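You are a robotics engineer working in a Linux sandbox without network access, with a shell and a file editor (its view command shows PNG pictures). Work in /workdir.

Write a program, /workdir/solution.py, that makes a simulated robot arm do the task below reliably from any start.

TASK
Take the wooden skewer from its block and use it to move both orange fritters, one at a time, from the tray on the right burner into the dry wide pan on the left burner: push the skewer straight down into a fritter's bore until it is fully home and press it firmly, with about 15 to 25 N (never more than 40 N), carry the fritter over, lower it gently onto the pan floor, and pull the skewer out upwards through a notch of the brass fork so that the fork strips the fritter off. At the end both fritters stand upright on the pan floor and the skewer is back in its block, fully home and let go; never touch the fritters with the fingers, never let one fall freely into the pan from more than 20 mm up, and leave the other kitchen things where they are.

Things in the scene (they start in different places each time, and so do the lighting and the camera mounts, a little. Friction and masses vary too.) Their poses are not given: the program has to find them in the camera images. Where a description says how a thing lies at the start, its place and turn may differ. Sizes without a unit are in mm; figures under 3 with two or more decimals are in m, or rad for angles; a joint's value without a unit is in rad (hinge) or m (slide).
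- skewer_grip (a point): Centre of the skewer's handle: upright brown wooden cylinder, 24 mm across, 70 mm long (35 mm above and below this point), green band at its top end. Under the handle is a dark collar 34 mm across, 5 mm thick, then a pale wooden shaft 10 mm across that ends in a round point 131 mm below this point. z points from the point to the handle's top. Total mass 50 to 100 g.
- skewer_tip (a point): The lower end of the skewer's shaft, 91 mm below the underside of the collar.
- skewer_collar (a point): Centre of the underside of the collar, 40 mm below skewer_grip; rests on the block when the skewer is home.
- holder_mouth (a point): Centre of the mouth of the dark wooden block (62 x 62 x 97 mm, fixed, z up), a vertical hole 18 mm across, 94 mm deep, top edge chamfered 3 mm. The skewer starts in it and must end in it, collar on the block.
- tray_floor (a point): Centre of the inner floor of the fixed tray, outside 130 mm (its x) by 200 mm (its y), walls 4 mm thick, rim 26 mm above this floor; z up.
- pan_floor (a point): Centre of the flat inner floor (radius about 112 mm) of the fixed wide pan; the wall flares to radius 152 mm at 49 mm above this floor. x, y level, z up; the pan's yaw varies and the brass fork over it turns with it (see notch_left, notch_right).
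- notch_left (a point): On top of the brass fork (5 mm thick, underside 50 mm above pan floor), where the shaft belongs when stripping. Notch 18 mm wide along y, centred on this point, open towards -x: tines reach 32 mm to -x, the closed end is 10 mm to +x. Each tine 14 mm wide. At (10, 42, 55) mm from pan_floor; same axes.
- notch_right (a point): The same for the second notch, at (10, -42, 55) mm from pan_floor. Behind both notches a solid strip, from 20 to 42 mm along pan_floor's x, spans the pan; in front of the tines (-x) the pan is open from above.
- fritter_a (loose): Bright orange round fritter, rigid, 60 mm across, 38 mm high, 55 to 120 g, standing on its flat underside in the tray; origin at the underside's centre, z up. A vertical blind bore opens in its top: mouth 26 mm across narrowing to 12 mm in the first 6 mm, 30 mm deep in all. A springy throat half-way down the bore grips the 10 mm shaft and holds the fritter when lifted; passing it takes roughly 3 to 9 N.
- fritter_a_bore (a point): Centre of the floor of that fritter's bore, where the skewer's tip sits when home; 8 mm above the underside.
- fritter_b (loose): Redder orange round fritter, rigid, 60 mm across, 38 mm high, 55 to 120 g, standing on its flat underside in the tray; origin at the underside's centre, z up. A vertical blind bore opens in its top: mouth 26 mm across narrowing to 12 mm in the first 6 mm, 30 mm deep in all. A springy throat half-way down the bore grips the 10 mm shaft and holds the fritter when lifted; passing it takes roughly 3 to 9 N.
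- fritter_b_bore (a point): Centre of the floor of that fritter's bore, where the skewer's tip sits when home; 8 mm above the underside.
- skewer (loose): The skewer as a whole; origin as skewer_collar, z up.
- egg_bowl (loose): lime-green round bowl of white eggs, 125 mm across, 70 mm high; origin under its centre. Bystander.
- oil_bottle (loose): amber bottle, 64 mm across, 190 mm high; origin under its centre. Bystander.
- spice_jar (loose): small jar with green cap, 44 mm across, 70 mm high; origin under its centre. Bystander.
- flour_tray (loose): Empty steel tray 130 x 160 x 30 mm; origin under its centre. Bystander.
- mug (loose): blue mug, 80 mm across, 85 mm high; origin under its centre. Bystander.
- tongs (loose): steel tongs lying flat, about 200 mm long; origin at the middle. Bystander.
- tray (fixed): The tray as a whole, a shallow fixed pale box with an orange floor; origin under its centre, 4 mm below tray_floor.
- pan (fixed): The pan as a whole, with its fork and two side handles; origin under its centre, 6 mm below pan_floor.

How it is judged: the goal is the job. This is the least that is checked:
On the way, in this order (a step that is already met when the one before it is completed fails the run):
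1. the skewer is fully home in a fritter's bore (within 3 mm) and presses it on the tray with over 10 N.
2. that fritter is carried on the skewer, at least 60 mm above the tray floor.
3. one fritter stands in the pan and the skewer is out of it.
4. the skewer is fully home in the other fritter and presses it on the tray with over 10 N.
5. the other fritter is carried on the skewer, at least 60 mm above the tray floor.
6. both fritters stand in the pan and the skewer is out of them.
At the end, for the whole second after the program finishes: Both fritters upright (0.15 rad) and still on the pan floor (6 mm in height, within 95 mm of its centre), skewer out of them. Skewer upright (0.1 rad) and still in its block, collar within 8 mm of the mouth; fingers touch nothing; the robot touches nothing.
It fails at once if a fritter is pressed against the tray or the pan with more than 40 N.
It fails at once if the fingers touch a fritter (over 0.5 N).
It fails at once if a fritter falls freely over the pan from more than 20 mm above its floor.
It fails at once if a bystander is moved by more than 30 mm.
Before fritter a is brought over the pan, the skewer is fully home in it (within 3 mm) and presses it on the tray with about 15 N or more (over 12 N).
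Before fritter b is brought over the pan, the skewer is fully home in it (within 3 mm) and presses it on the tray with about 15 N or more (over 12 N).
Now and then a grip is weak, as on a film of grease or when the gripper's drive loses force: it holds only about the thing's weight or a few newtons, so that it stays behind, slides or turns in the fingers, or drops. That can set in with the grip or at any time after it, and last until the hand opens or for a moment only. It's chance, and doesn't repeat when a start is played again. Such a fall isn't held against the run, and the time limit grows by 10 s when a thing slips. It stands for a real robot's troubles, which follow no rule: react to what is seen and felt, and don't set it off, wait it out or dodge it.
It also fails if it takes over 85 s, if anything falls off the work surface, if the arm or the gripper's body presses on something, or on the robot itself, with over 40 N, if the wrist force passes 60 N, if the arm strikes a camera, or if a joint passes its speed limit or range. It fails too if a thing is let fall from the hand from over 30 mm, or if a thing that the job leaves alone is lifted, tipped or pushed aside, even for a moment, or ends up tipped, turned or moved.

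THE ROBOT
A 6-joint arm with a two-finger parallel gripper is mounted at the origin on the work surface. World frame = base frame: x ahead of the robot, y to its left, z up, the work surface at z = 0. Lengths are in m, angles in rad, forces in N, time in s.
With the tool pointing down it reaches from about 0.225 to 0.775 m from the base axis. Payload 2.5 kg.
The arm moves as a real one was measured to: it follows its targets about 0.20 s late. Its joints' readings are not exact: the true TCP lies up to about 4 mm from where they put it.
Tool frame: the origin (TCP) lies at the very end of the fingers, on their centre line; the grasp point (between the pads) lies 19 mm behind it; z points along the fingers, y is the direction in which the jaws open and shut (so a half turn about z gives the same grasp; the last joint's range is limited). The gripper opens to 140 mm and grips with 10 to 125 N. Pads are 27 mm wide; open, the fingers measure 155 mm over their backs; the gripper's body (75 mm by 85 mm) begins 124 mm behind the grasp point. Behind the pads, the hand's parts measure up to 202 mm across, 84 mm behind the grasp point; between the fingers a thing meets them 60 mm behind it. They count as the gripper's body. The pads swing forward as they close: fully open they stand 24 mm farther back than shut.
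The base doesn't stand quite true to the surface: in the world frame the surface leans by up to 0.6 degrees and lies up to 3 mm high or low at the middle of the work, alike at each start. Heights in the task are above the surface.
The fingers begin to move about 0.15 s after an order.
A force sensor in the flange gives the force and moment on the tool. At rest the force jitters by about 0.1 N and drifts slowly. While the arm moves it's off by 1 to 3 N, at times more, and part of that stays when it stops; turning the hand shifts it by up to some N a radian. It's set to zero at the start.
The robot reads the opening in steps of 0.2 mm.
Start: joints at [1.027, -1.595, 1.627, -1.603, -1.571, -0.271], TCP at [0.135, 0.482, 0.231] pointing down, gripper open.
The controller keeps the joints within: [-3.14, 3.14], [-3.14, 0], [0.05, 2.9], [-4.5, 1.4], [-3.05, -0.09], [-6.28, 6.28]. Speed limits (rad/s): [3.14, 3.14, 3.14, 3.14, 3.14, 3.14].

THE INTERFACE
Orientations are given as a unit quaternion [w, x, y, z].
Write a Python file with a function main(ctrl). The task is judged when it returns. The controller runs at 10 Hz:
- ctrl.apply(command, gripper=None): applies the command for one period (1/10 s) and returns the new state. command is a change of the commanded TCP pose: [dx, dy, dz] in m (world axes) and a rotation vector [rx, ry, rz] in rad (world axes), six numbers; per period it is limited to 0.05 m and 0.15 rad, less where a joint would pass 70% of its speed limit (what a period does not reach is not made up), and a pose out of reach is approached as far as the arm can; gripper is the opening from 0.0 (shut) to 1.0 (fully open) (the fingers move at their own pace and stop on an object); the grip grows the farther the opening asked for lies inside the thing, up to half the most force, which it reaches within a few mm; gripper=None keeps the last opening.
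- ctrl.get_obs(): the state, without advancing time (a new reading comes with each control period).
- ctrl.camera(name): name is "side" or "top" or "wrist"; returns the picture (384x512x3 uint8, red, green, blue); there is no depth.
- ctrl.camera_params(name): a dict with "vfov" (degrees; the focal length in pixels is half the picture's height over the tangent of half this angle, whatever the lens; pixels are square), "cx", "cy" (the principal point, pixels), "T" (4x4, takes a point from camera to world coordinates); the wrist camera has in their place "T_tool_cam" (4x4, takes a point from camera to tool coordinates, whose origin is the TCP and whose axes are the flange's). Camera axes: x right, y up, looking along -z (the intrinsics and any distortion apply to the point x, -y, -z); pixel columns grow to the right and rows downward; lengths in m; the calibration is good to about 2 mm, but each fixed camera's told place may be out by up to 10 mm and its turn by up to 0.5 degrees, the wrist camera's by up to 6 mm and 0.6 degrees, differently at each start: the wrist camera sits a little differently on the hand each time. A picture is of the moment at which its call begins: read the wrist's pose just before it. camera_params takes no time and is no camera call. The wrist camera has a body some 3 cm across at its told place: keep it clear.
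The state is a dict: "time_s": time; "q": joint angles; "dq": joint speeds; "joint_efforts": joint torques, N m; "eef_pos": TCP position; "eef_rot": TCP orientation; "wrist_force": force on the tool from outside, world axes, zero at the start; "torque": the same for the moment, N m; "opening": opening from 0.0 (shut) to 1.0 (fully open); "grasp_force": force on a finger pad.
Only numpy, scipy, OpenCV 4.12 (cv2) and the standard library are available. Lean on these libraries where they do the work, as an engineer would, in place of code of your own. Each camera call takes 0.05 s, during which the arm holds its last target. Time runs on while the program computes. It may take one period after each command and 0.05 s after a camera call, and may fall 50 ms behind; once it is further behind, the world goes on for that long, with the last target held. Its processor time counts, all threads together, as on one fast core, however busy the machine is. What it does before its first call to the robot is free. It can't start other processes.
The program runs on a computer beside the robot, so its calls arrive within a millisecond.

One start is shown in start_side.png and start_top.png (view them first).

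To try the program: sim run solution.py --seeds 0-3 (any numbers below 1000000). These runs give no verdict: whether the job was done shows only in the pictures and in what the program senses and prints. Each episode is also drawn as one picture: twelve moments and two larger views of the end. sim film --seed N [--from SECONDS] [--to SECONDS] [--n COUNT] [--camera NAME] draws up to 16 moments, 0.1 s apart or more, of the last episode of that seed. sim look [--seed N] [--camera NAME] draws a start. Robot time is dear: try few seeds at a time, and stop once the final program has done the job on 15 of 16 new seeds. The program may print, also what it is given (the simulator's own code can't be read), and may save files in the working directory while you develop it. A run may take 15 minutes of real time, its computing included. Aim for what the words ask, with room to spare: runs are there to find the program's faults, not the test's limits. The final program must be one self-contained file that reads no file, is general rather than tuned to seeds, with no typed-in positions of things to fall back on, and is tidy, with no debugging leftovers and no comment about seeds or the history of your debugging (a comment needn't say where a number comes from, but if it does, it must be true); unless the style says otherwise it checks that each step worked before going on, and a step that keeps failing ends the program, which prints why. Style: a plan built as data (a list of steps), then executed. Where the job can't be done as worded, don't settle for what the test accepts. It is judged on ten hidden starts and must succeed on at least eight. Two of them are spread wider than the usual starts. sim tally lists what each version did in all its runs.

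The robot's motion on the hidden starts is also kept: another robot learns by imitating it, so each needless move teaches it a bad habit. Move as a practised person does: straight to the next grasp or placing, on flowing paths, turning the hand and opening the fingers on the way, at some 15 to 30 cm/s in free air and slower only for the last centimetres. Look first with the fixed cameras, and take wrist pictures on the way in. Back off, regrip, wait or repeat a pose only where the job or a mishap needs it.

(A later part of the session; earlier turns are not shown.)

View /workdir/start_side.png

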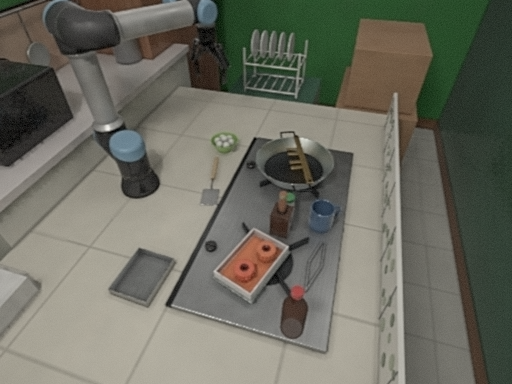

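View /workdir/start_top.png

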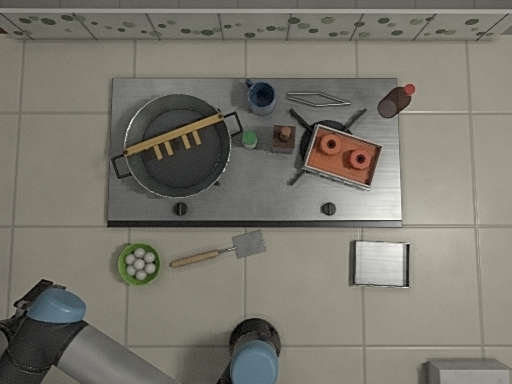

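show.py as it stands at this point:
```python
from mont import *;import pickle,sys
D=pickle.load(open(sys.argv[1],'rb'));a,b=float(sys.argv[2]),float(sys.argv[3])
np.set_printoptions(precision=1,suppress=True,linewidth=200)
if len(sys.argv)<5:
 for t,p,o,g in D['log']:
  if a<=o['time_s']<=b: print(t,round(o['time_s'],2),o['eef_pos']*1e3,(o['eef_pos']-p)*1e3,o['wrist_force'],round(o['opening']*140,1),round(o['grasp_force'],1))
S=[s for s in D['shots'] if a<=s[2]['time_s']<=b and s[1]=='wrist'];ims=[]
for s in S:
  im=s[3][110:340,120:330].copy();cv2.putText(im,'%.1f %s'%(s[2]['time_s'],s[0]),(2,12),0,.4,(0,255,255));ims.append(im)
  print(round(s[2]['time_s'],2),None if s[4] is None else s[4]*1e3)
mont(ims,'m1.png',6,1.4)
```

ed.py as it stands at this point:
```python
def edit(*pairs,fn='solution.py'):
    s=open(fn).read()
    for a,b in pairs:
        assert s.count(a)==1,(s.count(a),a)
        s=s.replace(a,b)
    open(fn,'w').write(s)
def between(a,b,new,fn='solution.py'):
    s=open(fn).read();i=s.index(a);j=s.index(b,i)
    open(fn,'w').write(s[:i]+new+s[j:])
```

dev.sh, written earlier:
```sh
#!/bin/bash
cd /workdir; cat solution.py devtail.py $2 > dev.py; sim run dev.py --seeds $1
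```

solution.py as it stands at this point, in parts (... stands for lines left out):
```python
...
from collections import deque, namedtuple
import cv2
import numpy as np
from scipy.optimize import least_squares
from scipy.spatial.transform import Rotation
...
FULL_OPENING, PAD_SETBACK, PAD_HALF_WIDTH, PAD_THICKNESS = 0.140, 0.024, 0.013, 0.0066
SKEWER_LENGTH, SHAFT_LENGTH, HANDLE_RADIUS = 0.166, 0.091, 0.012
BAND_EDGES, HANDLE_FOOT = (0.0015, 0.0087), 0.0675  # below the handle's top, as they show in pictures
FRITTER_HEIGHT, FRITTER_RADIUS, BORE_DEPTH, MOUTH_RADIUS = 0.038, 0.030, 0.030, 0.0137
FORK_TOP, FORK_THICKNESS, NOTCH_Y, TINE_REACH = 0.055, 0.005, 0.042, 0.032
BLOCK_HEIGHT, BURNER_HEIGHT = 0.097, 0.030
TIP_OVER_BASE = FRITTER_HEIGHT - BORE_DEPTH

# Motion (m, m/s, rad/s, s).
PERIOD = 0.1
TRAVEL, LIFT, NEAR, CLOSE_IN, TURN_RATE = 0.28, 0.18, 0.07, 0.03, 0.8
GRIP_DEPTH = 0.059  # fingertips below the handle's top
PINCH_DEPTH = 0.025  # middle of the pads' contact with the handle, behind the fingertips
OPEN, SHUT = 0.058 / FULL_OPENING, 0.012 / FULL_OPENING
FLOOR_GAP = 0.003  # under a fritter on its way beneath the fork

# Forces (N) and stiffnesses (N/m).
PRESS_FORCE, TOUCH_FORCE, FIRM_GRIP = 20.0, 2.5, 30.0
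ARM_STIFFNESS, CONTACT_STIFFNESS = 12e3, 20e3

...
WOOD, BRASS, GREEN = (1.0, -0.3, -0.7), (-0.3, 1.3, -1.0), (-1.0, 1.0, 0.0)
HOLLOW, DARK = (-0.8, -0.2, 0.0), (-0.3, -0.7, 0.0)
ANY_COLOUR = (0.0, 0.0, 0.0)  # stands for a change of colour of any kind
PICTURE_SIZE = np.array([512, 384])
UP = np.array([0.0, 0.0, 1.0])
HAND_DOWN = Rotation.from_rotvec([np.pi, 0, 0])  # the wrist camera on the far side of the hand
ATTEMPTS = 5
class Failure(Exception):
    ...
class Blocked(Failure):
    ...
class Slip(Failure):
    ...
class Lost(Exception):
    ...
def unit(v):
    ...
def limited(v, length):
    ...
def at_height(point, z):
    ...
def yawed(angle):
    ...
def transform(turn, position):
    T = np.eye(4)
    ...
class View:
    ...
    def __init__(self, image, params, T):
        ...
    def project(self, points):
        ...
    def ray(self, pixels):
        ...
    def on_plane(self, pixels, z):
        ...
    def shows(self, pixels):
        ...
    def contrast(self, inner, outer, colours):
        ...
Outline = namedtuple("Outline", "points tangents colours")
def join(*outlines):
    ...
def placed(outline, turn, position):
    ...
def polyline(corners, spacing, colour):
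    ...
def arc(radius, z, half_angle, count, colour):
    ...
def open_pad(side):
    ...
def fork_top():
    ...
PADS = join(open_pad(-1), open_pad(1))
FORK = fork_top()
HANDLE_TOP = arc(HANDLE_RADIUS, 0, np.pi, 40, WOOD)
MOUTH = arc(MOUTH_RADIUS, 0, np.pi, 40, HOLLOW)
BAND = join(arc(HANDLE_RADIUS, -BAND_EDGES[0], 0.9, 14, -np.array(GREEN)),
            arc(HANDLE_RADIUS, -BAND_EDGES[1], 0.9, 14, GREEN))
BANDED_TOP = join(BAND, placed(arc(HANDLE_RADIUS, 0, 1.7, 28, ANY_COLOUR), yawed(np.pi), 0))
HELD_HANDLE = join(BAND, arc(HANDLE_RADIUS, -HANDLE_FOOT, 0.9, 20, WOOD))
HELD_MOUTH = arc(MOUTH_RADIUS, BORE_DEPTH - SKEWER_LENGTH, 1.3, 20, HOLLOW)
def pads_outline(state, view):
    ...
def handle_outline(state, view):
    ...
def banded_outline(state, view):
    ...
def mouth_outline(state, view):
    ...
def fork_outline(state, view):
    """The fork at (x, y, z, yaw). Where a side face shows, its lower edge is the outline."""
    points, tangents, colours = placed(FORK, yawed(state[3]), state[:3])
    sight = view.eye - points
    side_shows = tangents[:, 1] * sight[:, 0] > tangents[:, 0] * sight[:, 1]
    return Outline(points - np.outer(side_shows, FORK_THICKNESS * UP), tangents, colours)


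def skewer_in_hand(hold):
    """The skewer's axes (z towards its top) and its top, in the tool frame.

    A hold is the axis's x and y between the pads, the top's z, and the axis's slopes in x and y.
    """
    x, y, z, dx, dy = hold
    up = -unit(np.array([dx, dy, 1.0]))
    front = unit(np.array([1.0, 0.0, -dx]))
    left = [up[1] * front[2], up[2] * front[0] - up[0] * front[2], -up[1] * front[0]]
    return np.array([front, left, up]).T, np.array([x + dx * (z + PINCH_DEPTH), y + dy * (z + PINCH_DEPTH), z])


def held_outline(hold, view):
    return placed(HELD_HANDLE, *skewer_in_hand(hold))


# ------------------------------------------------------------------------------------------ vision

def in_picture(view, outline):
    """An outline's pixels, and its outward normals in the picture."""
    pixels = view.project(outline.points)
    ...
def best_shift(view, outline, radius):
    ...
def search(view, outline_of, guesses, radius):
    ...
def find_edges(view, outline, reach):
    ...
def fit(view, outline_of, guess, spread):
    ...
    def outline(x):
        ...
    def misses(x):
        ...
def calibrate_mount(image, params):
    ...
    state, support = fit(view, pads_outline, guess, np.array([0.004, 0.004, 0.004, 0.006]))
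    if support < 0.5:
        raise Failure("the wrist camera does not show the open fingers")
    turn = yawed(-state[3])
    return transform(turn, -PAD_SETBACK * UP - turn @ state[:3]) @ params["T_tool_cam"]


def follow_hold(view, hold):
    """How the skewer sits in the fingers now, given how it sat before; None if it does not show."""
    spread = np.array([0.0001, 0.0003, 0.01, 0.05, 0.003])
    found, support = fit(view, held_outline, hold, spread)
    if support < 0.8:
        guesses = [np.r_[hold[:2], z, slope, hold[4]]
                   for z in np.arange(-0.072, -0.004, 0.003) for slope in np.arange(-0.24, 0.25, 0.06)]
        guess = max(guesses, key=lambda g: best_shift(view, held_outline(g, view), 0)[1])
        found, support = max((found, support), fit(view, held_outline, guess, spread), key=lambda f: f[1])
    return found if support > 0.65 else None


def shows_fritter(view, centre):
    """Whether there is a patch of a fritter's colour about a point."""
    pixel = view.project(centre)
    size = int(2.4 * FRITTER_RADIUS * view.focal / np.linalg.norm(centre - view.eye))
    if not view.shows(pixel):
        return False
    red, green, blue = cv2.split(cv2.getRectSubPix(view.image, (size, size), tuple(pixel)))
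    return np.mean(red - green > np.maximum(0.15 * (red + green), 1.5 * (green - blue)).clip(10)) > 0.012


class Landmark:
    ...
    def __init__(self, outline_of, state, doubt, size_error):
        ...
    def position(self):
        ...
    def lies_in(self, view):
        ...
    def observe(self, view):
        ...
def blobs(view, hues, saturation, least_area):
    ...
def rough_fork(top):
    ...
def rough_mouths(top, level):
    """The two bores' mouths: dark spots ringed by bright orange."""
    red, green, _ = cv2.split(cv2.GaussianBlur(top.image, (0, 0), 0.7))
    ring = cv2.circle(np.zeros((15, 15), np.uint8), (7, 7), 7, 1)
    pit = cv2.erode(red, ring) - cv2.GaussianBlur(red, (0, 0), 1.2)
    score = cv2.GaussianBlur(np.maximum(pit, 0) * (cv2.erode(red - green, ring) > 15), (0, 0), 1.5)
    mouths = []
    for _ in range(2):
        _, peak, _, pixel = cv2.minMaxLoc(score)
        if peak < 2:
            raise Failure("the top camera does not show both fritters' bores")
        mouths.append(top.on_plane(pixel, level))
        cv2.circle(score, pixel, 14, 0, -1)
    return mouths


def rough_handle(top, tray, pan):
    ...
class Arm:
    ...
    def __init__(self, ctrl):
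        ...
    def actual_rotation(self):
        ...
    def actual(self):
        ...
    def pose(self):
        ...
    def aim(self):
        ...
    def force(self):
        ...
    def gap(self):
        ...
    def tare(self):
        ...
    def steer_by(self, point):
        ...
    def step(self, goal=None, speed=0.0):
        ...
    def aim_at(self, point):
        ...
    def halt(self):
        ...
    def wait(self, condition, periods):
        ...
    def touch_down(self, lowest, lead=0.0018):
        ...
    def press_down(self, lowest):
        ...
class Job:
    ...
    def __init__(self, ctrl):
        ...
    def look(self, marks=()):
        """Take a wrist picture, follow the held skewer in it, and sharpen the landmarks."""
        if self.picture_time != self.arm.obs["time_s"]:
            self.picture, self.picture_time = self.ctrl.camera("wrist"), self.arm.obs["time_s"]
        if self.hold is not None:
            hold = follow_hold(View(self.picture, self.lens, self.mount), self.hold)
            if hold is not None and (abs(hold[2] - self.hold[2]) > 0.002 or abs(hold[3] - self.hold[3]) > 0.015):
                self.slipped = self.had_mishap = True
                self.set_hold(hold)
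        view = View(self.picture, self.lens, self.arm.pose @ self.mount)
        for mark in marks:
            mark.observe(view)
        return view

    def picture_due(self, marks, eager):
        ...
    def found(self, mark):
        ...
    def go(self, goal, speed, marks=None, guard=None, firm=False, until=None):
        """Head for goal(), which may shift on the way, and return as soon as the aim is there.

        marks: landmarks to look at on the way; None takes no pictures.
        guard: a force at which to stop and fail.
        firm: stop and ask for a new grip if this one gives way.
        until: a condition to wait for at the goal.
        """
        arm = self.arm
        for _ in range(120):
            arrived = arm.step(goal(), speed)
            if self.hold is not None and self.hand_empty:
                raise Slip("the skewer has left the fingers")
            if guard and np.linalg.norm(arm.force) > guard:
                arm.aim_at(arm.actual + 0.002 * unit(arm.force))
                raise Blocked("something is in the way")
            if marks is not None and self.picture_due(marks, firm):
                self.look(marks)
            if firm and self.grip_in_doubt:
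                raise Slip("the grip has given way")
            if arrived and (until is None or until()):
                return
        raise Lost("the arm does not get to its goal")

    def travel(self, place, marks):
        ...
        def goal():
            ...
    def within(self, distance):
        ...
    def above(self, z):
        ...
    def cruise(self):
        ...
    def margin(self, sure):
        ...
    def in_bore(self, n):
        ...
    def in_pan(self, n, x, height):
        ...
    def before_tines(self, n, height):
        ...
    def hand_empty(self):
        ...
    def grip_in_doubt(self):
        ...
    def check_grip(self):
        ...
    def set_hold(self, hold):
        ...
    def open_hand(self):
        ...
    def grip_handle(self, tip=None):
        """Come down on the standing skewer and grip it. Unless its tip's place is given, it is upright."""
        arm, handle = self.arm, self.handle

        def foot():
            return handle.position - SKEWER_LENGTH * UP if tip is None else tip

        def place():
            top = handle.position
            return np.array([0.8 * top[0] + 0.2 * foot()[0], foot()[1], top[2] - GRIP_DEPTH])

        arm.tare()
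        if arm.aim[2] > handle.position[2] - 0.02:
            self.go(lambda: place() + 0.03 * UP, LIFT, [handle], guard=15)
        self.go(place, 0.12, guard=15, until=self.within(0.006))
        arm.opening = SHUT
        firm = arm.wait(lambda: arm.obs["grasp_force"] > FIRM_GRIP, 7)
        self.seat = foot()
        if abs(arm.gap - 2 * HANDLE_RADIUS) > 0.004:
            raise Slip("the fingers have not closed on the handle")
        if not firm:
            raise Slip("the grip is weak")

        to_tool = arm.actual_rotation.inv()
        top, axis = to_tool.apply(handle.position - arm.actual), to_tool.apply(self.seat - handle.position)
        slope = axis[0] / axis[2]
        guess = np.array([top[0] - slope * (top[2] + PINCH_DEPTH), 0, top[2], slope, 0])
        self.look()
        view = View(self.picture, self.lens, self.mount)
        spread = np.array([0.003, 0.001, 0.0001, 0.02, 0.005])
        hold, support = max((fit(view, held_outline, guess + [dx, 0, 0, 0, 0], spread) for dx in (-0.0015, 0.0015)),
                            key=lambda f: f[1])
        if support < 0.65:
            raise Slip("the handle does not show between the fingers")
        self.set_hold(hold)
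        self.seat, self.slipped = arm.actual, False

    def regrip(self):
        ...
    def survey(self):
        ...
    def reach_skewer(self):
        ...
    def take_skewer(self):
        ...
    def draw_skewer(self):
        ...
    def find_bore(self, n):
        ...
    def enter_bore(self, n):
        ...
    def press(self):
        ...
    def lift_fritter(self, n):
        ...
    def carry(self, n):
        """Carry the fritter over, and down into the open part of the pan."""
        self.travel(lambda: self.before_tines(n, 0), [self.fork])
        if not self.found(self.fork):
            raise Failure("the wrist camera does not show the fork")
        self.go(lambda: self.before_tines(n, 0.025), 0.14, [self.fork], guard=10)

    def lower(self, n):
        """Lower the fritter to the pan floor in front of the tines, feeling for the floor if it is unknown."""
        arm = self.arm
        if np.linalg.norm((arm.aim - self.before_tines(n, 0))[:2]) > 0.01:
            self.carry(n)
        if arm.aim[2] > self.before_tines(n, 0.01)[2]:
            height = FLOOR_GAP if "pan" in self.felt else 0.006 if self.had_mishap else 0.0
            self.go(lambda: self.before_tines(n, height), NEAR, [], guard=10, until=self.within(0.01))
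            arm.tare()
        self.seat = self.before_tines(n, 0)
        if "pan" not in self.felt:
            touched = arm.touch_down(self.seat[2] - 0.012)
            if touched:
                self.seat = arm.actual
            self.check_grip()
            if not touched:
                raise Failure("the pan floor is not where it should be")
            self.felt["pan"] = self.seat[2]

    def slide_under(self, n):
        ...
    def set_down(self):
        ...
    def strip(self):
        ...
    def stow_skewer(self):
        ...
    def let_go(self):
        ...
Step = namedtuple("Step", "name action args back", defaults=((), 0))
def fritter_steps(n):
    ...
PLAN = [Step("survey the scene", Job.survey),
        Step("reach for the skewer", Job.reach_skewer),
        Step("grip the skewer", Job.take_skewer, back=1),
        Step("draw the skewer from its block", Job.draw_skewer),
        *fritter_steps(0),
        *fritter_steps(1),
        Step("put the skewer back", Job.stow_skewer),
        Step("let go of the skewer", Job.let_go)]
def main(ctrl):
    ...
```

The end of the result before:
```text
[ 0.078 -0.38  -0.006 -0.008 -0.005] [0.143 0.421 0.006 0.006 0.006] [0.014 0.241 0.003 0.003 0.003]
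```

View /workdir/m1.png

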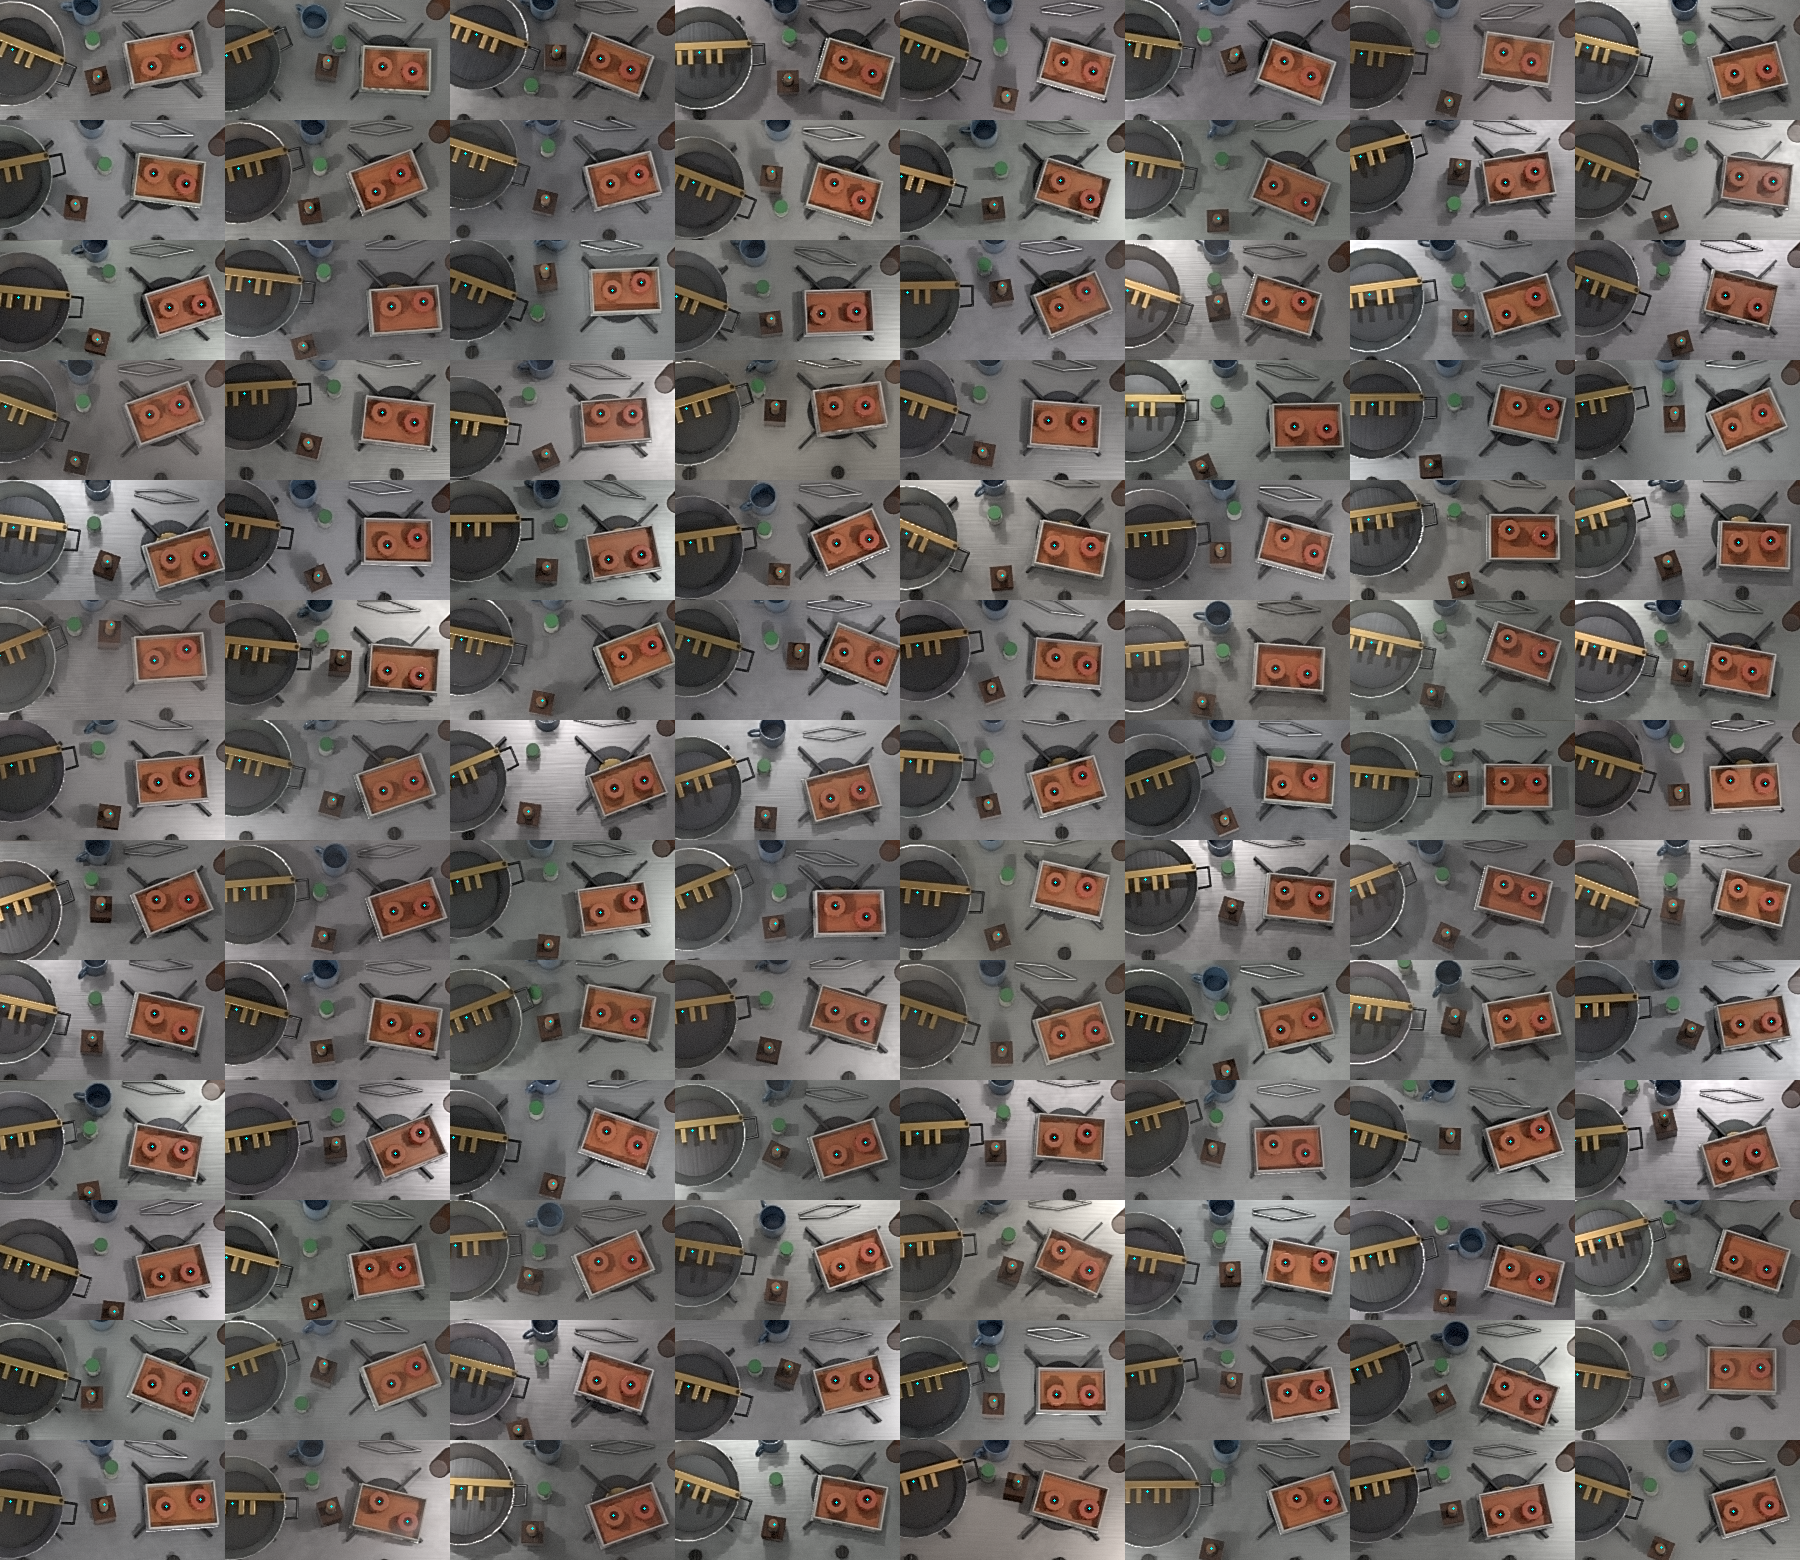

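```bash
cd /workdir; cat > t11.py <<'E'
import pickle
from solution import *
P=pickle.load(open('d/p1_2.pkl','rb'))['p'];A=[];B=[]
for s in list(range(24))+list(range(100,180)):
  top=View(cv2.imread(f'looks/top_{s}.png')[...,::-1].copy(),P['top'],P['top']['T'])
  red, green, _ = cv2.split(cv2.GaussianBlur(top.image, (0, 0), 0.7))
  ring = cv2.circle(np.zeros((15, 15), np.uint8), (7, 7), 7, 1)
  pit = cv2.erode(red, ring) - cv2.GaussianBlur(red, (0, 0), 1.2)
  score = cv2.GaussianBlur(np.maximum(pit, 0) * (cv2.erode(red - green, ring) > 15), (0, 0), 1.5);a=[]
  for _ in range(3):
    _, peak, _, pixel = cv2.minMaxLoc(score);a.append(peak);cv2.circle(score, pixel, 14, 0, -1)
  A.append(a);f=rough_fork(top);pan=f[:3]-.055*UP;m=rough_mouths(top,pan[2]+.038);h=rough_handle(top,np.mean(m,0)-.038*UP,pan)
  b=min(blobs(top,(-25,33),.18,50),key=lambda b:np.linalg.norm(b.mean(0)-top.project(h)))
  B.append([len(b),*sorted(cv2.minAreaRect(np.float32(top.on_plane(b,h[2]-.075)[:,:2]))[1]),fit(top,fork_outline,f,np.array([.03,.03,.06,.05]))[1]])
print(np.min(A,0),np.max(A,0),np.min(B,0),np.max(B,0))
E
python3 t11.py
cat > injB.py <<'E'
# (tag, tick, opening mm, duration in ticks or None); grasp force is masked while active
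todo=[('draw_skewer',0,24.4,None),('lift_fritter0',0,24.4,None),('carry0',8,24.05,1),('strip',2,24.4,None),('find_bore1',10,24.05,1),('carry1',19,25,None)]
act=[None];cnt={}
def INJECT(s,g):
    if g>.2: act[0]=None
    cnt[s.tag]=cnt.get(s.tag,0)+1
    for t in list(todo):
        if t[0]==s.tag and cnt[s.tag]>t[1] and g<.2: todo.remove(t);act[0]=[t[2],t[3] or 999];builtins.print('inject',t,round(s.o['time_s'],1))
    s.mask=act[0] is not None
    if act[0]:
        act[0][1]-=1;w=act[0][0]/140
        if s.job.hold is not None and s.job.hold[2]>-.012: w=g
        if act[0][1]<=0: act[0]=None
        return w
    return g
_ap=Rec.apply
def ap(s,c,g=None):
    o=_ap(s,c,g)
    if s.mask: o=s.o=dict(o,grasp_force=60.)
    return o
Rec.apply=ap
E
./dev.sh 18 injB.py
```

```text
[31.97522736 28.57647705  0.        ] [55.49465561 53.03344727  3.15596128] [3.41000000e+02 5.28306216e-02 5.65607548e-02 9.76923077e-01] [6.51000000e+02 6.68932796e-02 8.32873285e-02 1.00000000e+00]
seed 18: ran (19.8 s)
  peaks (forces smoothed over 0.04 s; joint_speed as a share of its limit): {'wrist_N': 52.24, 'joint_speed': 0.21}
  printed:
    inject ('draw_skewer', 0, 24.4, None) 4.3
    4.6 Trying again to draw the skewer from its block: the grip has given way.
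    inject ('lift_fritter0', 0, 24.4, None) 11.7
    12.2 Trying again to lift the first fritter: the grip has given way.
    inject ('carry0', 8, 24.05, 1) 15.5
    18.1 Trying again to lower the first fritter: something is in the way.
    18.2 Trying again to lower the first fritter: something is in the way.
    18.3 Trying again to lower the first fritter: something is in the way.
    18.4 Trying again to lower the first fritter: something is in the way.
    18.5 Stopped: could not lower the first fritter: something is in the way.
    survey@0.0(0) reach_skewer@2.7(4) take_skewer@4.3(8) hold[ -0.5  -0.3 -58.7  -0.2   1.5] draw_skewer@4.6(4) draw_skewer@7.0(6) find_bore0@8.6(2) enter_bore0@9.9(1) press@11.7(20) dz-0.4 F19.7 lift_fritter0@12.2(21) lift_fritter0@14.6(5) carry0@17.4(2) lower0@18.1(53) dz-1.6 lower0@18.2(2) dz-1.6 lower0@18.3(23) dz-1.6 lower0@18.4(9) dz-1.6 lower0@18.5(6) dz-1.6
    weak [(4.6, 0.3), (4.8, 0.0), (11.9, 0.0), (12.1, 0.0), (12.2, 0.0), (12.3, 0.0), (15.8, 0.1)] 7
    d/r_21646277.pkl
seed 18 drawn, picture: /workdir/pics/film_21_18.png
1 run
```

```bash
cd /workdir; python3 show.py d/r_21646277.pkl 14.3 19 | cut -c1-110
```

View /workdir/m1.png

```text
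lift_fritter0 14.3 [ 588.  -192.9  190.7] [ -0.1   0.  -29.3] [ 3.6  1.6 -2.4] 22.5 60.8
lift_fritter0 14.45 [ 588.3 -193.   211.4] [  0.2  -0.  -26.7] [ 3.1  1.5 -2. ] 22.5 60.8
lift_fritter0 14.55 [ 588.2 -193.1  224.9] [  0.2  -0.1 -26.5] [ 3.5  1.3 -1.1] 22.5 60.8
carry0 14.7 [ 588.3 -192.7  243.5] [  1.2  -8.9 -15.3] [ 2.8  0.7 -1.5] 22.5 60.8
carry0 14.8 [ 587.7 -188.1  251.6] [  2.4 -22.9  -8.7] [ 3.   0.6 -1. ] 22.5 60.8
carry0 14.9 [ 586.5 -176.1  256.4] [  4.1 -38.8  -3.9] [ 3.6 -0.4 -1.8] 22.5 60.8
carry0 15.05 [ 584.  -148.9  259.4] [  4.3 -39.4  -0.9] [ 3.8 -0.3 -1.1] 22.5 60.8
carry0 15.15 [ 582.  -128.2  259.8] [  5.2 -46.6  -0.5] [ 4.   0.5 -2.3] 22.5 60.8
carry0 15.25 [ 579.6 -103.5  260. ] [  5.7 -49.7  -0.3] [ 3.5  1.7 -1.7] 22.5 60.8
carry0 15.4 [576.  -67.9 260.2] [  4.9 -41.9  -0. ] [ 3.6  0.3 -1.8] 22.5 60.8
carry0 15.5 [573.8 -45.6 260.2] [  5.4 -47.5  -0.1] [ 2.9  1.2 -1.7] 22.5 60.8
carry0 15.6 [571.3 -20.3 260.1] [  5.8 -50.1  -0.1] [ 3.7  1.1 -2. ] 22.5 60.8
carry0 15.75 [567.7  15.6 260.3] [  4.9 -42.1   0. ] [ 4.6  0.9 -1.2] 24.1 0.1
carry0 15.85 [565.5  37.6 260.4] [  5.6 -47.9   0.1] [3.6 0.3 1.1] 20.9 60.9
carry0 15.95 [562.9  63.2 260.2] [  5.8 -50.2  -0.1] [ 4.1  1.2 -0.7] 20.9 60.9
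carry0 16.1 [559.1  98.5 260.4] [  3.9 -33.4  -4.4] [ 3.4  2.3 -2.5] 20.9 60.9
carry0 16.2 [557.1 116.7 262.4] [  3.8 -33.8  -6.9] [ 3.9  1.3 -2.3] 20.9 60.9
carry0 16.35 [554.6 140.8 267.1] [  3.5 -28.2  -6.6] [ 3.6  1.4 -2.2] 20.9 60.9
carry0 16.45 [552.9 156.3 270.3] [  5.4 -40.5  -3.4] [ 3.7  0.8 -1.4] 20.9 61.0
carry0 16.6 [549.4 184.7 272.8] [  6.  -39.8  -0.9] [ 3.7 -0.1 -1.7] 20.9 61.0
carry0 16.7 [546.6 205.5 273.3] [  7.3 -46.8  -0.4] [ 4.1  0.9 -1.3] 20.9 61.0
carry0 16.85 [541.8 238.5 273.5] [  6.2 -39.3  -0.2] [ 3.4  0.5 -1.8] 20.9 60.9
carry0 16.95 [538.9 258.7 273.3] [  5.7 -35.3   4.3] [ 3.   2.  -1.1] 20.9 61.0
carry0 17.1 [535.  283.6 270.2] [  2.8 -17.5  10.5] [ 3.6  1.8 -0.6] 20.9 61.0
carry0 17.2 [533.6 293.1 264.6] [ 1.4 -7.9 18.9] [ 3.   2.5 -0.5] 20.9 61.0
carry0 17.35 [532.6 299.2 251.2] [ 0.3 -1.7 19.5] [ 3.7  1.5 -1.1] 20.9 61.0
carry0 17.45 [532.5 300.3 241.1] [ 0.2 -0.3 22.5] [ 3.7  1.6 -1.7] 20.9 61.0
lower0 17.6 [532.3 300.6 225. ] [-0.   0.2 17.2] [ 3.1  2.4 -1.5] 20.9 61.0
lower0 17.7 [532.4 300.4 215.9] [ 0.   0.3 16.6] [ 3.5  1.7 -1.5] 20.9 61.0
lower0 17.85 [532.3 300.2 203.9] [-0.1  0.2 11. ] [ 3.2  1.6 -1.5] 20.9 61.0
lower0 17.95 [532.4 300.1 198. ] [-0.   0.1  9.1] [ 3.8  1.6 -0.7] 20.9 61.0
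lower0 18.1 [534.2 300.3 195.3] [1.8 0.4 8.1] [ 0.2 -0.4 50.8] 20.9 65.9
lower0 18.2 [535.  300.3 194.8] [ 0.5 -0.1 -0.3] [ 1.3 -1.2 51.7] 20.9 66.9
lower0 18.3 [535.  300.3 195.4] [-0.4 -0.1  0.8] [ 1.6 -0.7 28.6] 20.9 64.6
lower0 18.4 [535.4 300.3 195.8] [0.2 0.  0.6] [ 2.1 -0.2 19.5] 20.9 63.7
lower0 18.5 [535.5 300.3 196. ] [0.4 0.  0.5] [ 2.5  0.1 13.7] 20.9 63.1
14.3 [ -0.2  -0.2 -58.8  -4.2   0.8]
14.55 [ -0.2  -0.2 -58.8  -4.2   0.8]
14.9 [ -0.2  -0.2 -58.8  -4.2   0.8]
15.25 [ -0.2  -0.2 -58.8  -4.2   0.8]
15.6 [ -0.2  -0.2 -58.8  -4.2   0.8]
15.95 [ -0.2  -0.2 -58.8  -4.2   0.8]
16.2 [ -0.2   1.6 -45.4  -4.2   1.3]
16.45 [ -0.2   1.6 -45.4  -4.2   1.3]
16.7 [ -0.2   1.6 -45.4  -4.2   1.3]
16.95 [ -0.2   1.6 -45.4  -4.2   1.3]
17.2 [ -0.2   1.6 -45.4  -4.2   1.3]
17.45 [ -0.2   1.6 -45.4  -4.2   1.3]
17.7 [ -0.2   1.6 -45.4  -4.2   1.3]
17.95 [ -0.2   1.6 -45.4  -4.2   1.3]
```

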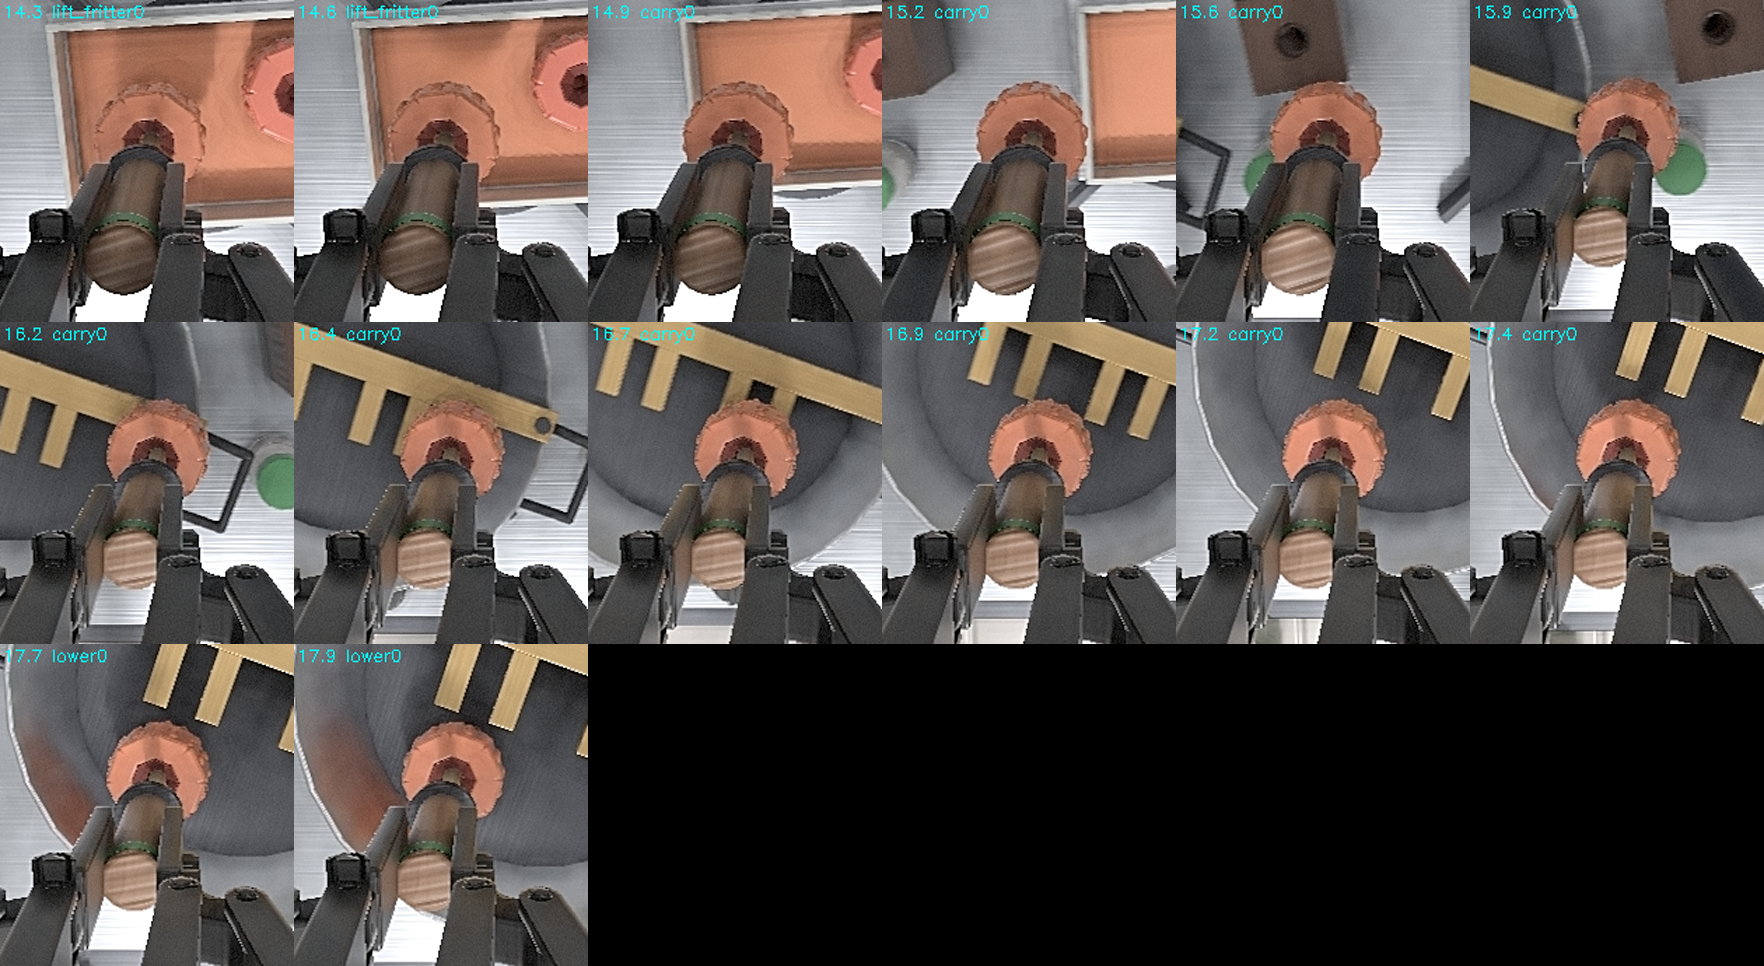

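```bash
cd /workdir; python3 - <<'E'
from ed import *
between('def skewer_in_hand','def held_outline','''def skewer_in_hand(hold):
    """The skewer's axes (z towards its top) and its top, in the tool frame.

    A hold is the position of the top in that frame, and the slopes of the skewer in x and y.
    """
    up = -unit(np.array([hold[3], hold[4], 1.0]))
    front = unit(np.array([1.0, 0.0, -hold[3]]))
    left = [up[1] * front[2], up[2] * front[0] - up[0] * front[2], -up[1] * front[0]]
    return np.array([front, left, up]).T, hold[:3]


def held_top_outline(top, view):
    return placed(BANDED_TOP, np.diag([1, -1, -1]), top)


''')
between('def follow_hold','def shows_fritter','''def moved_hold(view, hold):
    """How the skewer sits in the fingers if it is seen to have moved from a hold, else None."""
    spread = np.array([0.0001, 0.0002, 0.01, 0.05, 0.002])

    def differs(other):
        return abs(other[2] - hold[2]) > 0.002 or abs(other[3] - hold[3]) > 0.018

    nearby, nearby_support = fit(view, held_outline, hold, spread)
    if nearby_support > 0.8 and not differs(nearby):
        return None
    top, _ = search(view, held_top_outline, [at_height(hold, z) for z in np.arange(-0.07, 0, 0.008)], 24)
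    top, _ = fit(view, held_top_outline, top, np.full(3, 0.01))
    top = view.eye + (top - view.eye) * (hold[1] - view.eye[1]) / (top[1] - view.eye[1])  # midway between the jaws
    guess = max((np.r_[top, slope, hold[4]] for slope in np.arange(-0.3, 0.3, 0.02)),
                key=lambda g: best_shift(view, held_outline(g, view), 0)[1])
    found, support = fit(view, held_outline, guess, spread)
    if support < nearby_support - 0.05 or not differs(nearby) and support < nearby_support + 0.1:
        found, support = nearby, nearby_support
    return found if support > 0.65 and differs(found) else None


''')
edit(('PINCH_DEPTH = 0.025  # middle of the pads\' contact with the handle, behind the fingertips\n',''),
('''            hold = follow_hold(View(self.picture, self.lens, self.mount), self.hold)
            if hold is not None and (abs(hold[2] - self.hold[2]) > 0.002 or abs(hold[3] - self.hold[3]) > 0.015):
''','''            hold = moved_hold(View(self.picture, self.lens, self.mount), self.hold)
            if hold is not None:
'''),
('''        slope = axis[0] / axis[2]
        guess = np.array([top[0] - slope * (top[2] + PINCH_DEPTH), 0, top[2], slope, 0])
''','''        guess = np.array([top[0], 0, top[2], axis[0] / axis[2], 0])
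'''),
('''                arm.aim_at(arm.actual + 0.002 * unit(arm.force))
''','''                arm.aim_at(arm.actual + 0.005 * unit(arm.force))
                arm.wait(self.within(0.001), 5)
'''),
('''            height = FLOOR_GAP if "pan" in self.felt else 0.006 if self.had_mishap else 0.0
            self.go(lambda: self.before_tines(n, height), NEAR, [], guard=10, until=self.within(0.01))
''','''            height, speed = (0.006, CLOSE_IN) if self.had_mishap else (0.0, NEAR)
            try:
                self.go(lambda: self.before_tines(n, FLOOR_GAP if "pan" in self.felt else height), speed, [],
                        guard=8, until=self.within(0.01))
            except Blocked:
                self.felt.pop("pan", None)  # the floor came early
'''),
('if peak < 2:','if peak < 6:'),
('''        self.go(lambda: self.before_tines(n, 0.025), 0.14,''','''        self.go(lambda: self.before_tines(n, 0.035 if self.had_mishap else 0.025), 0.14,'''))
E
cat > t12.py <<'E'
import pickle,glob,time
from solution import *
np.set_printoptions(precision=1,suppress=True,linewidth=200)
for fn in sorted(glob.glob('d/r_*')):
  D=pickle.load(open(fn,'rb'));h=None;n=0;slow=0;prev=None
  for s in D['shots']:
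    if s[4] is None: h=None;prev=s;continue
    v=View(s[3],D['p']['wrist'],D['M'])
    if h is None:
      g=s[4].copy();g[0]+=g[3]*(g[2]+.025);g[1]+=g[4]*(g[2]+.025)
      h,_=fit(View(prev[3],D['p']['wrist'],D['M']),held_outline,g,np.array([0.003, 0.001, 0.0001, 0.02, 0.005]))
    t=time.process_time();m=moved_hold(v,h);t=time.process_time()-t;n+=1;slow+=t>.03
    if m is not None: print('   ',s[0],round(s[2]['time_s'],1),h*1e3,m*1e3,round(t,3));h=m
  print(fn,n,slow)
E
python3 t12.py
```

```text
    carry0 12.6 [  0.2  -0.4 -61.7  -3.7  -0. ] [  0.2  -0.3 -58.7  -2.5  -0.1] 0.064
d/r_19901779.pkl 28 4
d/r_19938633.pkl 64 1
d/r_19938887.pkl 59 0
d/r_20142517.pkl 56 0
d/r_20146424.pkl 56 0
d/r_20191281.pkl 56 14
d/r_20210186.pkl 58 54
d/r_20268261.pkl 56 1
d/r_20289769.pkl 54 0
d/r_20708872.pkl 68 0
d/r_20712529.pkl 70 47
d/r_20714880.pkl 73 56
d/r_20758765.pkl 74 0
    draw_skewer 4.0 [ -1.1  -0.7 -58.7  -1.2   2.1] [ -2.1  -0.7 -53.6   7.4   3.3] 0.069
    press 12.1 [ -0.2  -0.6 -58.4  -2.1   8.7] [ -0.   -0.7 -64.5 -13.6   8.3] 0.065
d/r_20852106.pkl 13 4
    draw_skewer 4.0 [ -1.3  -0.8 -58.8   0.2   2.8] [ -2.2  -0.7 -53.6   6.5   3.9] 0.065
    press 13.2 [  0.3  -0.3 -58.4  -6.1   3.4] [  1.5  -0.3 -68.  -24.4   2.5] 0.065
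    press 16.1 [ -0.1  -0.4 -59.2 -12.7   4.8] [ -0.2  -0.4 -67.3 -18.7   4.8] 0.066
    lift_fritter1 35.3 [  0.5  -0.4 -57.7 -24.8   1.6] [  0.5  -0.4 -54.2 -23.6   2.2] 0.061
d/r_21040286.pkl 81 11
    draw_skewer+ 4.8 [ -0.5  -0.4 -58.7  -0.1   1.9] [ -0.4  -0.4 -47.6  -4.4   2.1] 0.066
    lift_fritter0 12.2 [  0.1  -0.3 -58.7  -2.    2.3] [  1.1  -0.2 -40.   -6.1   2.4] 0.066
    lift_fritter0+ 12.3 [  1.1  -0.2 -40.   -6.1   2.4] [  1.   -0.2 -21.2  -9.7   2.2] 0.07
    carry0 15.9 [ -0.1  -0.2 -58.8  -5.1   1.5] [ -7.2  -0.2 -26.8  24.7   3. ] 0.063
d/r_21646277.pkl 32 5
```

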